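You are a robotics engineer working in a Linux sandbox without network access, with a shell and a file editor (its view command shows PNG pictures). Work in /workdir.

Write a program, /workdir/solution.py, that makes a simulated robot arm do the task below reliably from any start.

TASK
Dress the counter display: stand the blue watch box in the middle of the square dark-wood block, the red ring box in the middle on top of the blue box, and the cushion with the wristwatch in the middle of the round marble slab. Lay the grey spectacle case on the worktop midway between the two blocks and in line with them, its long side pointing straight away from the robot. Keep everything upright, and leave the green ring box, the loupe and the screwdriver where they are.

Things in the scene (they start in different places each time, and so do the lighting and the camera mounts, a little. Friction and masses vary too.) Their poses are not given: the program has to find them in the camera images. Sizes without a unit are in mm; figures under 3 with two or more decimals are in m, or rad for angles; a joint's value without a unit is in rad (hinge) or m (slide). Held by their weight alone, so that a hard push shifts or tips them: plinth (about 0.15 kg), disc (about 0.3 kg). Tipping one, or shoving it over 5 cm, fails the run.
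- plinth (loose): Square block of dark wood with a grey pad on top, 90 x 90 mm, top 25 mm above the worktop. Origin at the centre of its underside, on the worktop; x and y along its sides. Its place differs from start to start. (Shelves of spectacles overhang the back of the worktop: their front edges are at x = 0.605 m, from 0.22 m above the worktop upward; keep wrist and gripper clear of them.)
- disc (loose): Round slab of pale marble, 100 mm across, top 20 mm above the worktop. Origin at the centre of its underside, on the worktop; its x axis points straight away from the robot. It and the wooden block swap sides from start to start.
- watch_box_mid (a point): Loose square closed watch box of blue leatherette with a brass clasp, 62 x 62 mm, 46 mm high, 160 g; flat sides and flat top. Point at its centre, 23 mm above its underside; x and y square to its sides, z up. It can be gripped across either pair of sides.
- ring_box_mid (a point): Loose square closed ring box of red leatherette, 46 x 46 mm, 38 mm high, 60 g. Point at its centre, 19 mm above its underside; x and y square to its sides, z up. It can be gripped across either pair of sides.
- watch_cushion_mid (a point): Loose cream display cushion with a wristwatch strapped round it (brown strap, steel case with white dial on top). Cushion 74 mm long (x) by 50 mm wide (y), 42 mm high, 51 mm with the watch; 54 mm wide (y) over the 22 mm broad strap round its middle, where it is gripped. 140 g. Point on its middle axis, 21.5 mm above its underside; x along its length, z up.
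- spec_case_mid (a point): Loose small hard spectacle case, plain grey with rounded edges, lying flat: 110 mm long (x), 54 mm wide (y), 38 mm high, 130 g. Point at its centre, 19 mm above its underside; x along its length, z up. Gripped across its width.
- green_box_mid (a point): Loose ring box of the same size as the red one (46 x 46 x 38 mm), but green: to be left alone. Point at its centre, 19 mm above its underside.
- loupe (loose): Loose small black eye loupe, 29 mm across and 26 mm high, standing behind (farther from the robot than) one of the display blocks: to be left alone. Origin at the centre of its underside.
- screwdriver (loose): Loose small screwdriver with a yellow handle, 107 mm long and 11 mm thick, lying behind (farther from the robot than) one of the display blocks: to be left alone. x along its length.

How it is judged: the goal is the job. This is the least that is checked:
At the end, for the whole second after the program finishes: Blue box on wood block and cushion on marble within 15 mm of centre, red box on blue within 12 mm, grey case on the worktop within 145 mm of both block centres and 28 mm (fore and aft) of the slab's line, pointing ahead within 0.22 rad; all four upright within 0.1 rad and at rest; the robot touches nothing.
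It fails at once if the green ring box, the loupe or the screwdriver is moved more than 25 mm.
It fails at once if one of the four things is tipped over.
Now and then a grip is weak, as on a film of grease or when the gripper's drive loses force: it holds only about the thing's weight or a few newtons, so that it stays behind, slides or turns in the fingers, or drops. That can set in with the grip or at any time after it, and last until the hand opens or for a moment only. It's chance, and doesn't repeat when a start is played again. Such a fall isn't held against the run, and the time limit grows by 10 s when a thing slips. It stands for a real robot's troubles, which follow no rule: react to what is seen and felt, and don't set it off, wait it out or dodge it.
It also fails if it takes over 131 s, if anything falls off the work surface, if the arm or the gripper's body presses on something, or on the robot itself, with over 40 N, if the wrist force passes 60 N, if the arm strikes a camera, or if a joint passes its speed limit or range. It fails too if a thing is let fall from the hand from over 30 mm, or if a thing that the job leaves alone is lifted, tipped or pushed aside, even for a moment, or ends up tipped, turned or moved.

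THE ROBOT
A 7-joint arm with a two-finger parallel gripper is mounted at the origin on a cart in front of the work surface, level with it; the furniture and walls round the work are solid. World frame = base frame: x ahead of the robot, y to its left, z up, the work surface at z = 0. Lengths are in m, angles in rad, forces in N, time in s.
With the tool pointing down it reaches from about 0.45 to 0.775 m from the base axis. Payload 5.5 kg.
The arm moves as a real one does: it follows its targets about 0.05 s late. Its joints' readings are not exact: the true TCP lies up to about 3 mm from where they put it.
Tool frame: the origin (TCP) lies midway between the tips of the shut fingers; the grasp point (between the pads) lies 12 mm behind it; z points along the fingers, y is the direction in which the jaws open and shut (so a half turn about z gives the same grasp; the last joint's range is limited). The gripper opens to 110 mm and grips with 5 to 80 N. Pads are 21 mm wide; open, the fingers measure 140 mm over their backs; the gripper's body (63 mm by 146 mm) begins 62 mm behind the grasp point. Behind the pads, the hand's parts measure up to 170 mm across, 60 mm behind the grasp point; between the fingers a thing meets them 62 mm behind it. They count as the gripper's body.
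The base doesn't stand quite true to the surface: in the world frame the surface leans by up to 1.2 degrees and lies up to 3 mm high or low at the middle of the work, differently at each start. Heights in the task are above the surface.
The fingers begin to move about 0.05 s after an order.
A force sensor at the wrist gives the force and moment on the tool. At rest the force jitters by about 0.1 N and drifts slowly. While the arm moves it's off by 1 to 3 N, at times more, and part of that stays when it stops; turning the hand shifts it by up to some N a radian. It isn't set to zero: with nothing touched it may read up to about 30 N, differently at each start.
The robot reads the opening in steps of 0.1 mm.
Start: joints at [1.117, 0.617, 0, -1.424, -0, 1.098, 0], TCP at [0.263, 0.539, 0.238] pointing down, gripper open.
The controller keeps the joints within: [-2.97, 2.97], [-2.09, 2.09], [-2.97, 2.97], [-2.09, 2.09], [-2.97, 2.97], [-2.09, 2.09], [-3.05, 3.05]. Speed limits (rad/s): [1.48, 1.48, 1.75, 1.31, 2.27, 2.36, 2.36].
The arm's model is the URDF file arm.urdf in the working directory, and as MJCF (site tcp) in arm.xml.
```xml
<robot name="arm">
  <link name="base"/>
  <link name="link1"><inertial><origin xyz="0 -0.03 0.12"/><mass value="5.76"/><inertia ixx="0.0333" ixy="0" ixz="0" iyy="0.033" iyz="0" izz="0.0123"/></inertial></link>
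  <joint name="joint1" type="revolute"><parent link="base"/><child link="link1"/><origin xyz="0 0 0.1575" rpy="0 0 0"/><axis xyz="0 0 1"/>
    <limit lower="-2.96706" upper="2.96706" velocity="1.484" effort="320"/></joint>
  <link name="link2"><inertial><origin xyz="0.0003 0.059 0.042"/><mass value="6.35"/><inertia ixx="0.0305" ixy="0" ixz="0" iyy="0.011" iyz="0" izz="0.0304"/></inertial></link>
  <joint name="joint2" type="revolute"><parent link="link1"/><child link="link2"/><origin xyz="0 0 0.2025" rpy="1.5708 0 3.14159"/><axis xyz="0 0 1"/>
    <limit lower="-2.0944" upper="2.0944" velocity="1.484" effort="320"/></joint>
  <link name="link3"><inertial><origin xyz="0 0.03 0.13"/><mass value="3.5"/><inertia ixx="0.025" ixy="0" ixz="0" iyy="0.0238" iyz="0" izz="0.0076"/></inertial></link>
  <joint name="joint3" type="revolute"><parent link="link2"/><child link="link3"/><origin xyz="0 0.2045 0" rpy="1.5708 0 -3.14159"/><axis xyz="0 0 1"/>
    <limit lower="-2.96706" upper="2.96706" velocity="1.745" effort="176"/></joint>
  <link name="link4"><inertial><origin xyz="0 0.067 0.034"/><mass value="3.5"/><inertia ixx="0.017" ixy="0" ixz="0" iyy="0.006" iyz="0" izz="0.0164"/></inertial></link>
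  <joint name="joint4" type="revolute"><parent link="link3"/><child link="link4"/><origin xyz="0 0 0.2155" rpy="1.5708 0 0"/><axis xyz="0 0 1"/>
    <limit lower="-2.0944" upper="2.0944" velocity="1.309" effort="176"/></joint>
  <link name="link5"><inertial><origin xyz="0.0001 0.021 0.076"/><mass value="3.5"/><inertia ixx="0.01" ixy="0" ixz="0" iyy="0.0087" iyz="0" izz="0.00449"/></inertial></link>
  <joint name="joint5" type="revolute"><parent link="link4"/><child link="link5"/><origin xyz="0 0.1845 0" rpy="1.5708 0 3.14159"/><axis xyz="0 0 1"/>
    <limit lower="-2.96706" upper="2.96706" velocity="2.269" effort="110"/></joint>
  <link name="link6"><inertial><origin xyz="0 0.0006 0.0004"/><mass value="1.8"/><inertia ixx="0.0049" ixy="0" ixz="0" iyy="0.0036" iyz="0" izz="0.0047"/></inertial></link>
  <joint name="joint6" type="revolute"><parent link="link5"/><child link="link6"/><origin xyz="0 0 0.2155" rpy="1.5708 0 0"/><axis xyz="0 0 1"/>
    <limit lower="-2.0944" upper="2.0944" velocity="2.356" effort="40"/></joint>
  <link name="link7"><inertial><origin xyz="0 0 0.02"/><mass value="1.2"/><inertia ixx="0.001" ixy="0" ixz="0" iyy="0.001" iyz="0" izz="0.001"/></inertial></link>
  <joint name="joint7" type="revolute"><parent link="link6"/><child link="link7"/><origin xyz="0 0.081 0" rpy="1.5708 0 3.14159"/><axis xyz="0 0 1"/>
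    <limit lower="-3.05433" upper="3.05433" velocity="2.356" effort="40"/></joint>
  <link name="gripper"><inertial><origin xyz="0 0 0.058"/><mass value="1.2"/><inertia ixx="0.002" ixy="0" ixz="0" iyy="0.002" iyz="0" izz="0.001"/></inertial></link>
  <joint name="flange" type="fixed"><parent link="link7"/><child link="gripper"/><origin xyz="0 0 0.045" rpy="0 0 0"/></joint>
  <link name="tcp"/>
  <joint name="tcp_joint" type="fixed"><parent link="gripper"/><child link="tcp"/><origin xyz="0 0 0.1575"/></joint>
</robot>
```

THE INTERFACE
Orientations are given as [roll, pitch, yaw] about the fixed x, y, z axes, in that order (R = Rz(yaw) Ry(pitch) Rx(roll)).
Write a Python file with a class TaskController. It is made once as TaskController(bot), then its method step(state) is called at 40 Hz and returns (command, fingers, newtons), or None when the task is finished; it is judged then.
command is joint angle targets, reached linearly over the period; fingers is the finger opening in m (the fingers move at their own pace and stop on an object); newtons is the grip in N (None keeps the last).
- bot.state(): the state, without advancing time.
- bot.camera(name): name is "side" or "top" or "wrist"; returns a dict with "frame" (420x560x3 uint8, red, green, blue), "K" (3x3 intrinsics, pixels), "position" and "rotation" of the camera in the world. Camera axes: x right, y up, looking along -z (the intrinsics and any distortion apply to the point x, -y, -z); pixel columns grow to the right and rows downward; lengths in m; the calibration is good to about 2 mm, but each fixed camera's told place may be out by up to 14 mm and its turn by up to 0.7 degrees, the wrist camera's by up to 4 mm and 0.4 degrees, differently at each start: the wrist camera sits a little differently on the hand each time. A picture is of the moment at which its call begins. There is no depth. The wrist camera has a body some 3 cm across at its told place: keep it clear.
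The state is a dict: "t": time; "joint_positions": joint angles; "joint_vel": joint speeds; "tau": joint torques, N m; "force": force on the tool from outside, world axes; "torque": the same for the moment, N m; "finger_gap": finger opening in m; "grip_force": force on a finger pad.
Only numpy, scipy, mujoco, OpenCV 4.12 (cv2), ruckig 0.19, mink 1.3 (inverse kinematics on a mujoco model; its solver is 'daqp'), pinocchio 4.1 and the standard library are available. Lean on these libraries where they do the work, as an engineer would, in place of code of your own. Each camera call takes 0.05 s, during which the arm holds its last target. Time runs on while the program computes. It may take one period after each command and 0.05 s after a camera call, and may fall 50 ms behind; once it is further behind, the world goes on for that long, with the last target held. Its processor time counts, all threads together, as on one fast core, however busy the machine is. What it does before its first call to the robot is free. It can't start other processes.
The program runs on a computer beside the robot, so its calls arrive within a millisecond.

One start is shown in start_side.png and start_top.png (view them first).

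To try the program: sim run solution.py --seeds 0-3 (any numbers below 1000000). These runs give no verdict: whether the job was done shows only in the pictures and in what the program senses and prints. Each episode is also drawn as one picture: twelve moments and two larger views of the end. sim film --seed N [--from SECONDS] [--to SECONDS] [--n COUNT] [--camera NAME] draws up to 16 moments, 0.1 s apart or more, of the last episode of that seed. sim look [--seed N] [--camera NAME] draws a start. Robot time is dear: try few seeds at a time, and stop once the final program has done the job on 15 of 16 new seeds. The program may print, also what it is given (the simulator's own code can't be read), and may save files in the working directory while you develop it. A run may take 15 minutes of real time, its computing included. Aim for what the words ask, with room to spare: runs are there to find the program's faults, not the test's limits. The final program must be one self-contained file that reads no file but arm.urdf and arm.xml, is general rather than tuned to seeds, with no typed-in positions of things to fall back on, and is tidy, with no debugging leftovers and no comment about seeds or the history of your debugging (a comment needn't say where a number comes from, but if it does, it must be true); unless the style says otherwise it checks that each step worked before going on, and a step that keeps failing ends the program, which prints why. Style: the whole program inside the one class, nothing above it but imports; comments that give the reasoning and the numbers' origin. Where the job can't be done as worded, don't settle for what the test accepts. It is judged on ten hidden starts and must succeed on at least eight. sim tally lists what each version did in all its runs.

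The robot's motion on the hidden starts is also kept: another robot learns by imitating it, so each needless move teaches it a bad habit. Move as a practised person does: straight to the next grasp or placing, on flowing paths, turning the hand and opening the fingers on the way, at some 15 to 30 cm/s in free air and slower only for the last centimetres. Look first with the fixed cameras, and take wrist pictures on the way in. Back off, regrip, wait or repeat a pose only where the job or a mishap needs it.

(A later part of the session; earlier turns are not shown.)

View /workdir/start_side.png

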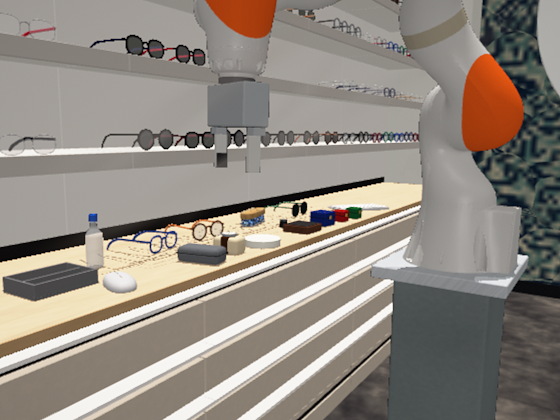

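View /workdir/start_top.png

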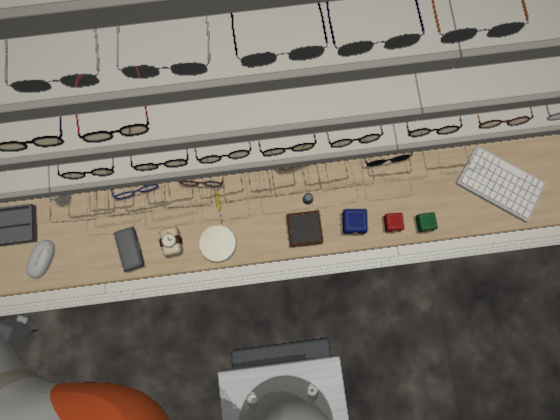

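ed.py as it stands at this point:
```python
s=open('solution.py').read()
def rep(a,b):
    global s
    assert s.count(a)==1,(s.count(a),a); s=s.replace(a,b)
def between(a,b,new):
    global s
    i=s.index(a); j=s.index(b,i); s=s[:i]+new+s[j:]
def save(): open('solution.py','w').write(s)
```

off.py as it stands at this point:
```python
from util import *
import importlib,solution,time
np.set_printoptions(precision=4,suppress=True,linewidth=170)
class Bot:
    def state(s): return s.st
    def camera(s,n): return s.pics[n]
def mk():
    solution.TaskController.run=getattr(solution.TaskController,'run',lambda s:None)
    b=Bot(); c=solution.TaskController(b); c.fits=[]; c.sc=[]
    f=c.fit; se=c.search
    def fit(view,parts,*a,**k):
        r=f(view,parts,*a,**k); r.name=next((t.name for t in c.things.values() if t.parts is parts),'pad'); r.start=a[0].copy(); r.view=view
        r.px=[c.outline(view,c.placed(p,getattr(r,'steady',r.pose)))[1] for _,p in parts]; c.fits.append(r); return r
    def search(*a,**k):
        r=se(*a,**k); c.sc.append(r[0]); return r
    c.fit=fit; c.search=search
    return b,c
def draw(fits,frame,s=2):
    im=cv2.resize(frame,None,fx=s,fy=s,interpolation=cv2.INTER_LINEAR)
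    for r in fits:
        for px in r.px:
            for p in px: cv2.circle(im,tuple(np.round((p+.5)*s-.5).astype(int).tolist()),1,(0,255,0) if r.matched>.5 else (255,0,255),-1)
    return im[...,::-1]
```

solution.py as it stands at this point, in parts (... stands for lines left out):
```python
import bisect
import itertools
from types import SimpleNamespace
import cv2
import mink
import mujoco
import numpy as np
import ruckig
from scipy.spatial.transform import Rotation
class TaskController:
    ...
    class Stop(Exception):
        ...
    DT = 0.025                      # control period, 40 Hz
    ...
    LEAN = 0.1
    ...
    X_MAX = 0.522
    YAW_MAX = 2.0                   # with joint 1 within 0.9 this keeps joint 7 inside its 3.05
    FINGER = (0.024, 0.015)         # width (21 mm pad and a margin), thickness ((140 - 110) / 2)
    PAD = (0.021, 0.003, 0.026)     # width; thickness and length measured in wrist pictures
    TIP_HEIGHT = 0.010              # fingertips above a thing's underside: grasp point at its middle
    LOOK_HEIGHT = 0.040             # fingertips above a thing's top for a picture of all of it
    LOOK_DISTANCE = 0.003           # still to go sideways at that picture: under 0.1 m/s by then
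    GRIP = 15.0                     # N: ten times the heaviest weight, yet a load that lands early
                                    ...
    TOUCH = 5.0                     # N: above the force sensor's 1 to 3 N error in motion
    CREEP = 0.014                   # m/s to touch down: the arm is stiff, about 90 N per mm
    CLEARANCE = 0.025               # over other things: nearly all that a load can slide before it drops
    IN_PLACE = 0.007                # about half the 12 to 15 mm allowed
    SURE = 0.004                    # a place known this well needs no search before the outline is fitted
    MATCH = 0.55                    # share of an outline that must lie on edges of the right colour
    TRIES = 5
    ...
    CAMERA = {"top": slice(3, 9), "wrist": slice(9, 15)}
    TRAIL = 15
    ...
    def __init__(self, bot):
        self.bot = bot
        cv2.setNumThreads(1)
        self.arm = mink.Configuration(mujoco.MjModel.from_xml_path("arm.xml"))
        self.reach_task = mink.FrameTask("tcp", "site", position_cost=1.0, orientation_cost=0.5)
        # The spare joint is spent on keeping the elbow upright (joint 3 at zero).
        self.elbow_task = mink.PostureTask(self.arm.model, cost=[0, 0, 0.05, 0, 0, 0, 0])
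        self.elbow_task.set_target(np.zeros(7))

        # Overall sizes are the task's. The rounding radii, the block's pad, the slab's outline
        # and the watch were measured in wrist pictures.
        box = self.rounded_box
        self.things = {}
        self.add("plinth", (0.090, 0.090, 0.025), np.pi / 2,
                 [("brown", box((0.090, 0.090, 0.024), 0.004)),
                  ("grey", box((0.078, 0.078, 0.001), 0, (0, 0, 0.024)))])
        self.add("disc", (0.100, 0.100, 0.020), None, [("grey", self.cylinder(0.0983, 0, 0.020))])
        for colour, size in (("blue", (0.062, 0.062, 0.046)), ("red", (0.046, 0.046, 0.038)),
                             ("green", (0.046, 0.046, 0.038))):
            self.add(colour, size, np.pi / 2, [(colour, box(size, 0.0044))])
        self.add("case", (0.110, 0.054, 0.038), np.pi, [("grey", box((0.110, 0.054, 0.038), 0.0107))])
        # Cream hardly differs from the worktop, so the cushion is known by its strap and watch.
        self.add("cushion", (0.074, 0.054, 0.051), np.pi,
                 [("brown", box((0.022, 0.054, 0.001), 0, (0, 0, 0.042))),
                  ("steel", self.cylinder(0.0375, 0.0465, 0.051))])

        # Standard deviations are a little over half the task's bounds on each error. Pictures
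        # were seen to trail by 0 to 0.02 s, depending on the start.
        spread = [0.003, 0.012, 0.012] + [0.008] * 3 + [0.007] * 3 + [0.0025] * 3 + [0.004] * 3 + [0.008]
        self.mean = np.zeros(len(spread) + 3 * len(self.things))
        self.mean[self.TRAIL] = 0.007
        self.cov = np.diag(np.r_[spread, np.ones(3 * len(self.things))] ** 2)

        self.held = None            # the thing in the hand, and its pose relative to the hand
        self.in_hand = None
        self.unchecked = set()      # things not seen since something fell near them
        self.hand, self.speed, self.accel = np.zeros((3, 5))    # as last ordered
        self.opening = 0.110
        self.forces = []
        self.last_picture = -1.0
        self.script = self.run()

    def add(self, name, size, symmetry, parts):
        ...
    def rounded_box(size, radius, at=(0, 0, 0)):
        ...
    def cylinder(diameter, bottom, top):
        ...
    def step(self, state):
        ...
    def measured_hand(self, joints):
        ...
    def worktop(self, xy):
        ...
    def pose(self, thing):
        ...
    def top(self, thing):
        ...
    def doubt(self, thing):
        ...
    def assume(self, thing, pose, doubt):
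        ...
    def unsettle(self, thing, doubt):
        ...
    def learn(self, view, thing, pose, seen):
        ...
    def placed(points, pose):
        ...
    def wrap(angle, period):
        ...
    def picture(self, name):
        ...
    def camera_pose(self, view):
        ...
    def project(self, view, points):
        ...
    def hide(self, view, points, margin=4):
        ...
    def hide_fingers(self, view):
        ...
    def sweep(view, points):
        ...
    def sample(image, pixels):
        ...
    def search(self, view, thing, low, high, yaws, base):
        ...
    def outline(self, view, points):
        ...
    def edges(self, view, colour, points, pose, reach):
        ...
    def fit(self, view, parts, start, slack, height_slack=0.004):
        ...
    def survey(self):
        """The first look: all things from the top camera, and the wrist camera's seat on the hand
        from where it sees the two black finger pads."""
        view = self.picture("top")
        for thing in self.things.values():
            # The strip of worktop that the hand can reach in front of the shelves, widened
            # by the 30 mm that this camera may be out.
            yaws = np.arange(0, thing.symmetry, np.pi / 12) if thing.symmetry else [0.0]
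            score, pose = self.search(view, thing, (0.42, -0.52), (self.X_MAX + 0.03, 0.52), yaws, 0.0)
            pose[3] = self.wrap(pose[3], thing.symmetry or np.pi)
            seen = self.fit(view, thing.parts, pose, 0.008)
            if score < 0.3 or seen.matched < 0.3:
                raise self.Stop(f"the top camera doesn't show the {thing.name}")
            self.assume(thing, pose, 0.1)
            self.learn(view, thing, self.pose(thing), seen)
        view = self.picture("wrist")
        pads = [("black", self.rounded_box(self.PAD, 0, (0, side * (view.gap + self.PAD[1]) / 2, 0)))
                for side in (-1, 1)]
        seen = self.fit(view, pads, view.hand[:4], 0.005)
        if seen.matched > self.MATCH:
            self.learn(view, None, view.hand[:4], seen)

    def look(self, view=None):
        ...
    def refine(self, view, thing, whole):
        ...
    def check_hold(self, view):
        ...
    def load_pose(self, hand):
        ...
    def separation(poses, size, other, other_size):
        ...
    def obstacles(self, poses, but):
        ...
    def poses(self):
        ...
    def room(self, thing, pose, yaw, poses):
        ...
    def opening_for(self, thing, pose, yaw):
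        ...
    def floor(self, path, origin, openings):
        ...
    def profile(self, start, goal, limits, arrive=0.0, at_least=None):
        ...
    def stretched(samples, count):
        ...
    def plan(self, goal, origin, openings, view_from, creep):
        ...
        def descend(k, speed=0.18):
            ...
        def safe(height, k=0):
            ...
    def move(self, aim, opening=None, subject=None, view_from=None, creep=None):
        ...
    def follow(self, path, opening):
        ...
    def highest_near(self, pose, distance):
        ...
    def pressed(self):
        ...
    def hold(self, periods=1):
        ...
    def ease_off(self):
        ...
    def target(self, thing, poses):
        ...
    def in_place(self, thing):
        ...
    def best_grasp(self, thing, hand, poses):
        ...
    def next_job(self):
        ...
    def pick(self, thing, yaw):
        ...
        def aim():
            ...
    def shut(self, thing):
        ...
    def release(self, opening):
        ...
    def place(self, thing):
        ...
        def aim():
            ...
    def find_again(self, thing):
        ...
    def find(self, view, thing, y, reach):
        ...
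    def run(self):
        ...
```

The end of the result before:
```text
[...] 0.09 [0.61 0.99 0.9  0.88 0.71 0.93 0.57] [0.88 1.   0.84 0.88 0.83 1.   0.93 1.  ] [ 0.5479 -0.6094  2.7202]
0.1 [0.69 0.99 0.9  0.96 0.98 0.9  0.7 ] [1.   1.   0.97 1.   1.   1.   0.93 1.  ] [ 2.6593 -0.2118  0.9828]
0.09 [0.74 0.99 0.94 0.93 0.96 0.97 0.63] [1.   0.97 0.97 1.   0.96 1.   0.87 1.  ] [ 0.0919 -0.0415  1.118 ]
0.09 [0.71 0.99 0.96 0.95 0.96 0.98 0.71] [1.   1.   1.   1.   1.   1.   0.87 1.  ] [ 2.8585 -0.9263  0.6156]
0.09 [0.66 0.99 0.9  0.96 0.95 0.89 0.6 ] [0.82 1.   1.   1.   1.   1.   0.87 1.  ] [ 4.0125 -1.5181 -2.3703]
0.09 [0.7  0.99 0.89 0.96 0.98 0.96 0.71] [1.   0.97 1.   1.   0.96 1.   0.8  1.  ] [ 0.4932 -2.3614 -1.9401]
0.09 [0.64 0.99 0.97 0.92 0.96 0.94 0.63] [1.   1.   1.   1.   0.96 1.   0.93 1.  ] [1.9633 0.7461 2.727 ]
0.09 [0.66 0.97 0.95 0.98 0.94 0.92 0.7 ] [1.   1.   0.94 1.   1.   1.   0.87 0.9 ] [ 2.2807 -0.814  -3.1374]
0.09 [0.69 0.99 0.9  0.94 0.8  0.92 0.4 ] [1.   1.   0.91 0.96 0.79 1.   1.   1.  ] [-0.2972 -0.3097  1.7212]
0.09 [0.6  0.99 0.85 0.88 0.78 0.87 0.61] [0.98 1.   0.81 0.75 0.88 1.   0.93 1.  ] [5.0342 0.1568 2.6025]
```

```bash
cd /workdir; python - <<'E'
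from ed import *
rep("(0, 0, 0.042))),","(0, 0, 0.040))),")
rep("self.cylinder(0.0375, 0.0465, 0.051)","self.cylinder(0.0377, 0.0447, 0.0492)")
rep('''            self.learn(view, thing, self.pose(thing), seen)
''','''            self.learn(view, thing, self.pose(thing), seen)
            self.hide(view, self.placed(thing.body, self.pose(thing)), 1)
''')
rep("if score < 0.3 or seen.matched < 0.3:","if score < 0.2 or seen.matched < 0.4:")
save()
E
cat > t8.py <<'E'
from off import *
np.set_printoptions(precision=2)
D=[pickle.load(open(f,'rb')) for f in sorted(glob.glob('d/p_*'))]
for x in D:
    b,c=mk(); b.st=x['st']; b.pics=x; c.survey(); sc=np.array(c.sc); o=[]
    v=c.picture('top')
    for t in c.things.values():
        c.hide(v,c.placed(t.body,c.pose(t)),1)
        o.append(c.search(v,t,(.42,-.52),(.552,.52),np.arange(0,t.symmetry or .1,np.pi/12),0.)[0])
    print(sc,np.array(o))
E
python t8.py; python mkdev.py; sim run dev.py --seeds 11,14,15,16 | grep -v drawn
```

```text
[0.66 1.   0.96 0.98 0.93 0.88 0.71] [0.31 0.54 0.   0.   0.   0.21 0.04]
[0.68 0.99 0.94 0.95 0.92 0.92 0.4 ] [0.33 0.54 0.   0.   0.   0.21 0.2 ]
[0.76 0.99 0.95 0.95 0.97 0.95 0.68] [0.33 0.52 0.   0.   0.   0.22 0.04]
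[0.78 0.99 0.97 0.94 0.95 0.95 0.6 ] [0.31 0.52 0.   0.   0.   0.21 0.09]
[0.67 0.98 0.94 0.94 0.94 0.97 0.67] [0.33 0.52 0.   0.   0.   0.31 0.18]
[0.71 0.99 0.98 0.94 0.93 0.92 0.73] [0.33 0.53 0.   0.   0.   0.25 0.22]
[0.61 0.99 0.9  0.88 0.71 0.93 0.58] [0.32 0.53 0.   0.   0.   0.33 0.04]
[0.69 0.99 0.9  0.96 0.98 0.9  0.68] [0.31 0.52 0.   0.   0.   0.22 0.02]
[0.74 0.99 0.94 0.93 0.96 0.97 0.61] [0.32 0.53 0.   0.   0.   0.22 0.06]
[0.71 0.99 0.96 0.95 0.96 0.98 0.72] [0.32 0.53 0.   0.   0.   0.34 0.11]
[0.66 0.99 0.9  0.96 0.95 0.89 0.57] [0.32 0.53 0.   0.   0.   0.21 0.11]
[0.7  0.99 0.89 0.96 0.98 0.96 0.7 ] [0.33 0.52 0.   0.   0.   0.22 0.21]
[0.64 0.99 0.97 0.92 0.96 0.94 0.63] [0.34 0.54 0.   0.   0.   0.22 0.08]
[0.66 0.97 0.95 0.98 0.94 0.92 0.68] [0.32 0.53 0.   0.   0.   0.21 0.09]
[0.69 0.99 0.9  0.94 0.8  0.92 0.39] [0.33 0.53 0.   0.   0.   0.21 0.05]
[0.6  0.99 0.85 0.88 0.78 0.87 0.59] [0.32 0.54 0.   0.   0.   0.28 0.03]
seed 11: ran (22.07 s)
  peaks (forces smoothed over 0.04 s; joint_speed as a share of its limit): {'wrist_N': 21.62, 'joint_speed': 0.79}
  printed:
    The display is dressed
    d/r_17992188387622.pkl {'blue': ([-0.0, 0.0, -0.0, -2.0], 1), 'red': ([1.0, 0.0, -0.0, -2.0], 1), 'cushion': ([0.0, -0.0, 0.0, -6.0], 1), 'case': ([-0.0, -0.0, 0.0, 0.0], 1)}
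seed 14: ran (20.37 s)
  peaks (forces smoothed over 0.04 s; joint_speed as a share of its limit): {'wrist_N': 22.45, 'joint_speed': 0.4}
  printed:
    The display is dressed
    d/r_17992188361292.pkl {'blue': ([0.0, 0.0, -0.0, -0.0], 1), 'red': ([0.0, 0.0, -0.0, -1.0], 1), 'cushion': ([1.0, 1.0, -0.0, 6.0], 1), 'case': ([-0.0, -0.0, 0.0, 2.0], 1)}
seed 15: ran (23.27 s)
  peaks (forces smoothed over 0.04 s; joint_speed as a share of its limit): {'wrist_N': 24.29, 'joint_speed': 0.53}
  printed:
    The display is dressed
    d/r_17992188418366.pkl {'blue': ([1.0, 0.0, 0.0, -3.0], 1), 'red': ([1.0, -0.0, -0.0, -2.0], 1), 'cushion': ([-1.0, -0.0, -0.0, -2.0], 1), 'case': ([-1.0, 1.0, 0.0, -0.0], 1)}
seed 16: ran (21.81 s, 0.06 s of it while the program computed)
  peaks (forces smoothed over 0.04 s; joint_speed as a share of its limit): {'wrist_N': 20.7, 'joint_speed': 0.44}
  printed:
    The display is dressed
    d/r_17992188398652.pkl {'blue': ([-0.0, -0.0, -0.0, 1.0], 1), 'red': ([1.0, 0.0, -0.0, -0.0], 1), 'cushion': ([1.0, 0.0, -0.0, -3.0], 1), 'case': ([-0.0, -0.0, 0.0, 1.0], 1)}
4 run
```

```bash
cd /workdir; cat > t9.py <<'E'
from off import *
D=[pickle.load(open(f,'rb')) for f in sorted(glob.glob('d/p_*'))]; o=[]
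for i in(1,14,0,6):
    x=D[i]; b,c=mk(); b.st=x['st']; b.pics=x; c.survey(); v=c.picture('top'); u,w=c.project(v,c.pose(c.things['cushion'])[:3]).astype(int)
    s=np.s_[w-25:w+25,u-25:u+25]
    o.append(np.vstack([x['top']['frame'][s],np.dstack([v.colours['brown'][s]*255,v.colours['steel'][s]*200,v.colours['red'][s]*255]).astype('u1')]))
cv2.imwrite('r2.png',cv2.resize(np.hstack(o),None,fx=7,fy=7,interpolation=0)[...,::-1])
E
python t9.py; python show.py d/r_17992188387622.pkl | head -9;  python show.py d/r_17992188418366.pkl
```

View /workdir/r2.png

View /workdir/r1.png

```text
0.00-2.15 arrived None [ 0. -0. -0. -0. -0.] [ 492.4  361.2    6.  1653.7  100. ]
2.38-4.33 touched blue [ 0.  -0.  -0.6  0.  -0. ] [ 478.1  122.6   31.5 1382.   100. ]
4.50-6.55 arrived None [ 0.  0. -0. -0. -0.] [494.4 251.1   6.1 194.1 100. ]
6.78-9.10 touched case [ 0.   0.  -0.9 -0.  -0. ] [478.7   5.2   6.5  -0.  100. ]
9.28-11.57 arrived None [ 0.  0. -0. -0. -0.] [ 490.1 -252.4    8.3   87.5  100. ]
11.80-13.53 touched cushion [-0.   0.  -1.6  0.  -0. ] [ 479.5 -111.6   26.3   -0.   100. ]
13.70-16.23 arrived None [ 0.  0. -0.  0.  0.] [ 475.1 -438.4    9.5   24.2  100. ]
16.45-19.80 touched red [ 0.  -0.  -2.5  0.   0. ] [ 477.9  122.4   75.5 -188.4  100. ]
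19.98-20.68 arrived None [ 0.  0. -0.  0.  0.] [ 477.9  122.4  136.1 -188.4  100. ]
0.00-2.17 arrived None [-0.  0.  0.  0.  0.] [494.3 356.1  15.2  97.3 100. ]
2.40-4.83 touched case [-0.  -0.  -0.6 -0.   0. ] [484.3   8.7   8.8   0.  100. ]
5.00-7.25 arrived None [-0.  0. -0.  0.  0.] [ 496.6 -246.3    4.7 -142.8  100. ]
7.47-9.95 touched blue [ 0.   0.  -1.7  0.   0. ] [479.9 130.1  34.3 136.  100. ]
10.12-11.97 arrived None [-0.  0. -0.  0.  0.] [ 489.4  252.7   13.3 -157.   100. ]
12.20-14.78 touched cushion [ 0.   0.  -0.3 -0.   0. ] [ 488.4 -113.    26.8   -0.   100. ]
14.95-17.48 arrived None [ 0.  0. -0.  0.  0.] [ 492.9 -441.4    0.8   68.1  100. ]
17.70-21.00 touched red [ 0.   0.  -2.9  0.   0. ] [480.5 130.1  79.2 131.3 100. ]
21.18-21.88 arrived None [ 0.  0. -0.  0.  0.] [480.5 130.1 140.1 131.3 100. ]
pic 0.00 top
pic 0.05 wrist
    black?  [-4.5  3.2  2.5 -1.1] [0.1 0.1 0.1 1.5] 0.00 1.00
pic 1.07 wrist
    case  [ -0.9   3.6   3.9 -14.7] [0.2 0.5 1.1 4.2] 0.00 0.99
    cushion  [0. 0. 0. 0.] [1000. 1000. 1000. 1000.] 0.00 0.00
pic 1.50 wrist
    case  [ 1.2 -0.4 -0.6 -9.2] [0.3 0.1 0.9 2.9] 0.00 0.98
    cushion  [-0.4 -0.3 -0.4 22.9] [0.6 1.1 1.7 9.4] 0.00 0.90
pic 4.28 wrist
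    case HELD [-0.6 -0.   0.5  4.8] [0.2 0.2 0.7 4.6] 0.00 0.89
    plinth  [-1.7  2.7 -5.8 13.2] [0.3 1.1 0.9 3.4] 0.00 1.00
    disc  [  0.5   0.5  -0.7 -47. ] [ 0.4  0.9  1.7 48.5] 0.00 1.00
pic 5.00 wrist
    case  [-0.6  0.   0.6  1.8] [0.2 0.1 0.7 2.9] 0.00 0.86
    disc  [ 0.1  0.7  1.2 30. ] [ 0.6  1.3  2.6 50.2] 0.00 1.00
pic 6.60 wrist
    blue  [-1.  -2.1 -2.6 28.4] [0.7 0.1 1.9 4.7] 0.00 0.88
    green  [ -0.4   2.7  -1.2 -19.9] [1.  1.3 2.5 8.2] 0.00 0.77
    disc  [-0.6 -0.4 -2.5 68.4] [ 0.5  1.8  2.6 72.3] 0.00 0.95
pic 9.32 wrist
    blue HELD [ 0.8 -0.2  1.   4.2] [0.2 0.1 0.4 4.2] 0.00 0.93
    plinth  [-0.1 -0.2 -0.3  0.1] [0.4 0.2 1.9 3.6] 0.00 1.00
    cushion  [-0.6  0.7 -2.2 13.9] [ 1.4  2.8  4.3 10.9] 0.00 1.00
    case  [-0.1 -0.5 -3.6 -2.4] [0.3 4.8 7.3 6.3] 0.00 1.00
pic 10.12 wrist
    blue  [1.  0.1 1.3 2.6] [0.2 0.1 0.5 5.4] 0.00 0.95
    plinth  [-0.2 -0.7 -0.2  0.1] [0.2 0.1 0.6 3. ] 0.00 1.00
    cushion  [ -6.4   2.9  -2.3 246.8] [ 1.4  1.9  2.7 32. ] 0.00 0.45
pic 11.32 wrist
    cushion  [-0.7  1.3 -4.1 -5.3] [0.8 0.2 2.5 8.7] 0.00 0.95
    blue  [ 0.3  1.2  0.3 -7.5] [0.5 1.  1.5 6.5] 0.00 0.95
    plinth  [-0.1  1.8 -0.2 -2.7] [0.4 0.9 1.9 3.7] 0.00 0.95
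pic 14.15 wrist
    cushion HELD [-0.9 -0.4 -1.7  0.1] [0.3 0.1 0.6 5.1] 0.00 0.91
    disc  [ 0.8 -0.6 -1.5 59.6] [ 0.4  0.3  1.9 50.9] 0.00 0.97
    case  [0.1 0.3 0.3 0.3] [0.4 2.5 4.8 4.3] 0.00 0.97
pic 14.95 wrist
    cushion  [-0.8 -0.4 -0.9 -1.7] [0.4 0.1 0.6 6. ] 0.00 0.91
    disc  [ 0.3  0.2 -1.9 43.9] [ 0.2  0.1  0.9 46. ] 0.00 0.90
    case  [ 0.1  0.3 -0.2 -0.6] [ 1.3  9.  15.5  4.3] 0.00 1.00
pic 16.90 wrist
    red  [ 0.9 -0.9 -2.5 58.7] [0.6 0.2 2.2 6.2] 0.00 0.98
    green  [ -0.1  -1.6  -0.1 -11.5] [1.  1.  2.7 8.8] 0.00 0.82
pic 20.27 wrist
    red HELD [ 0.5 -0.   1.9 -2.1] [0.3 0.1 0.7 4.6] 0.00 0.92
    blue  [ -0.3   0.8  -0.2 -19.2] [ 0.7  0.2  3.6 10.6] 0.00 0.97
    plinth  [-0.2  0.5  0.3 -3.7] [0.4 0.2 2.6 3.6] 0.00 1.00
    case  [-0.  -1.2 -4.6 -1.5] [0.3 2.9 5.5 3.6] 0.00 0.86
pic 21.18 wrist
    red  [ 0.6 -0.1 -0.2 -0.8] [0.3 0.1 0.7 4.5] 0.00 0.94
    blue  [ 0.2 -0.   0.3  4.3] [0.3 0.2 0.9 6.5] 0.00 0.97
    plinth  [-0.2 -0.5  0.3 -1.6] [0.3 0.1 1.  3.3] 0.00 1.00
    case  [-0.2 -0.3 -0.3  2.3] [0.3 1.1 1.6 5.5] 0.00 0.98
pic 21.88 top
pic 21.88 wrist
cpu [0.018, 0.019, 0.02, 0.02, 0.021, 0.021, 0.022, 0.117] gaps [ 25.  25.  75.  75.  75.  75.  75.  75.  75.  75.  75.  75.  75.  75.  75. 125.]
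```

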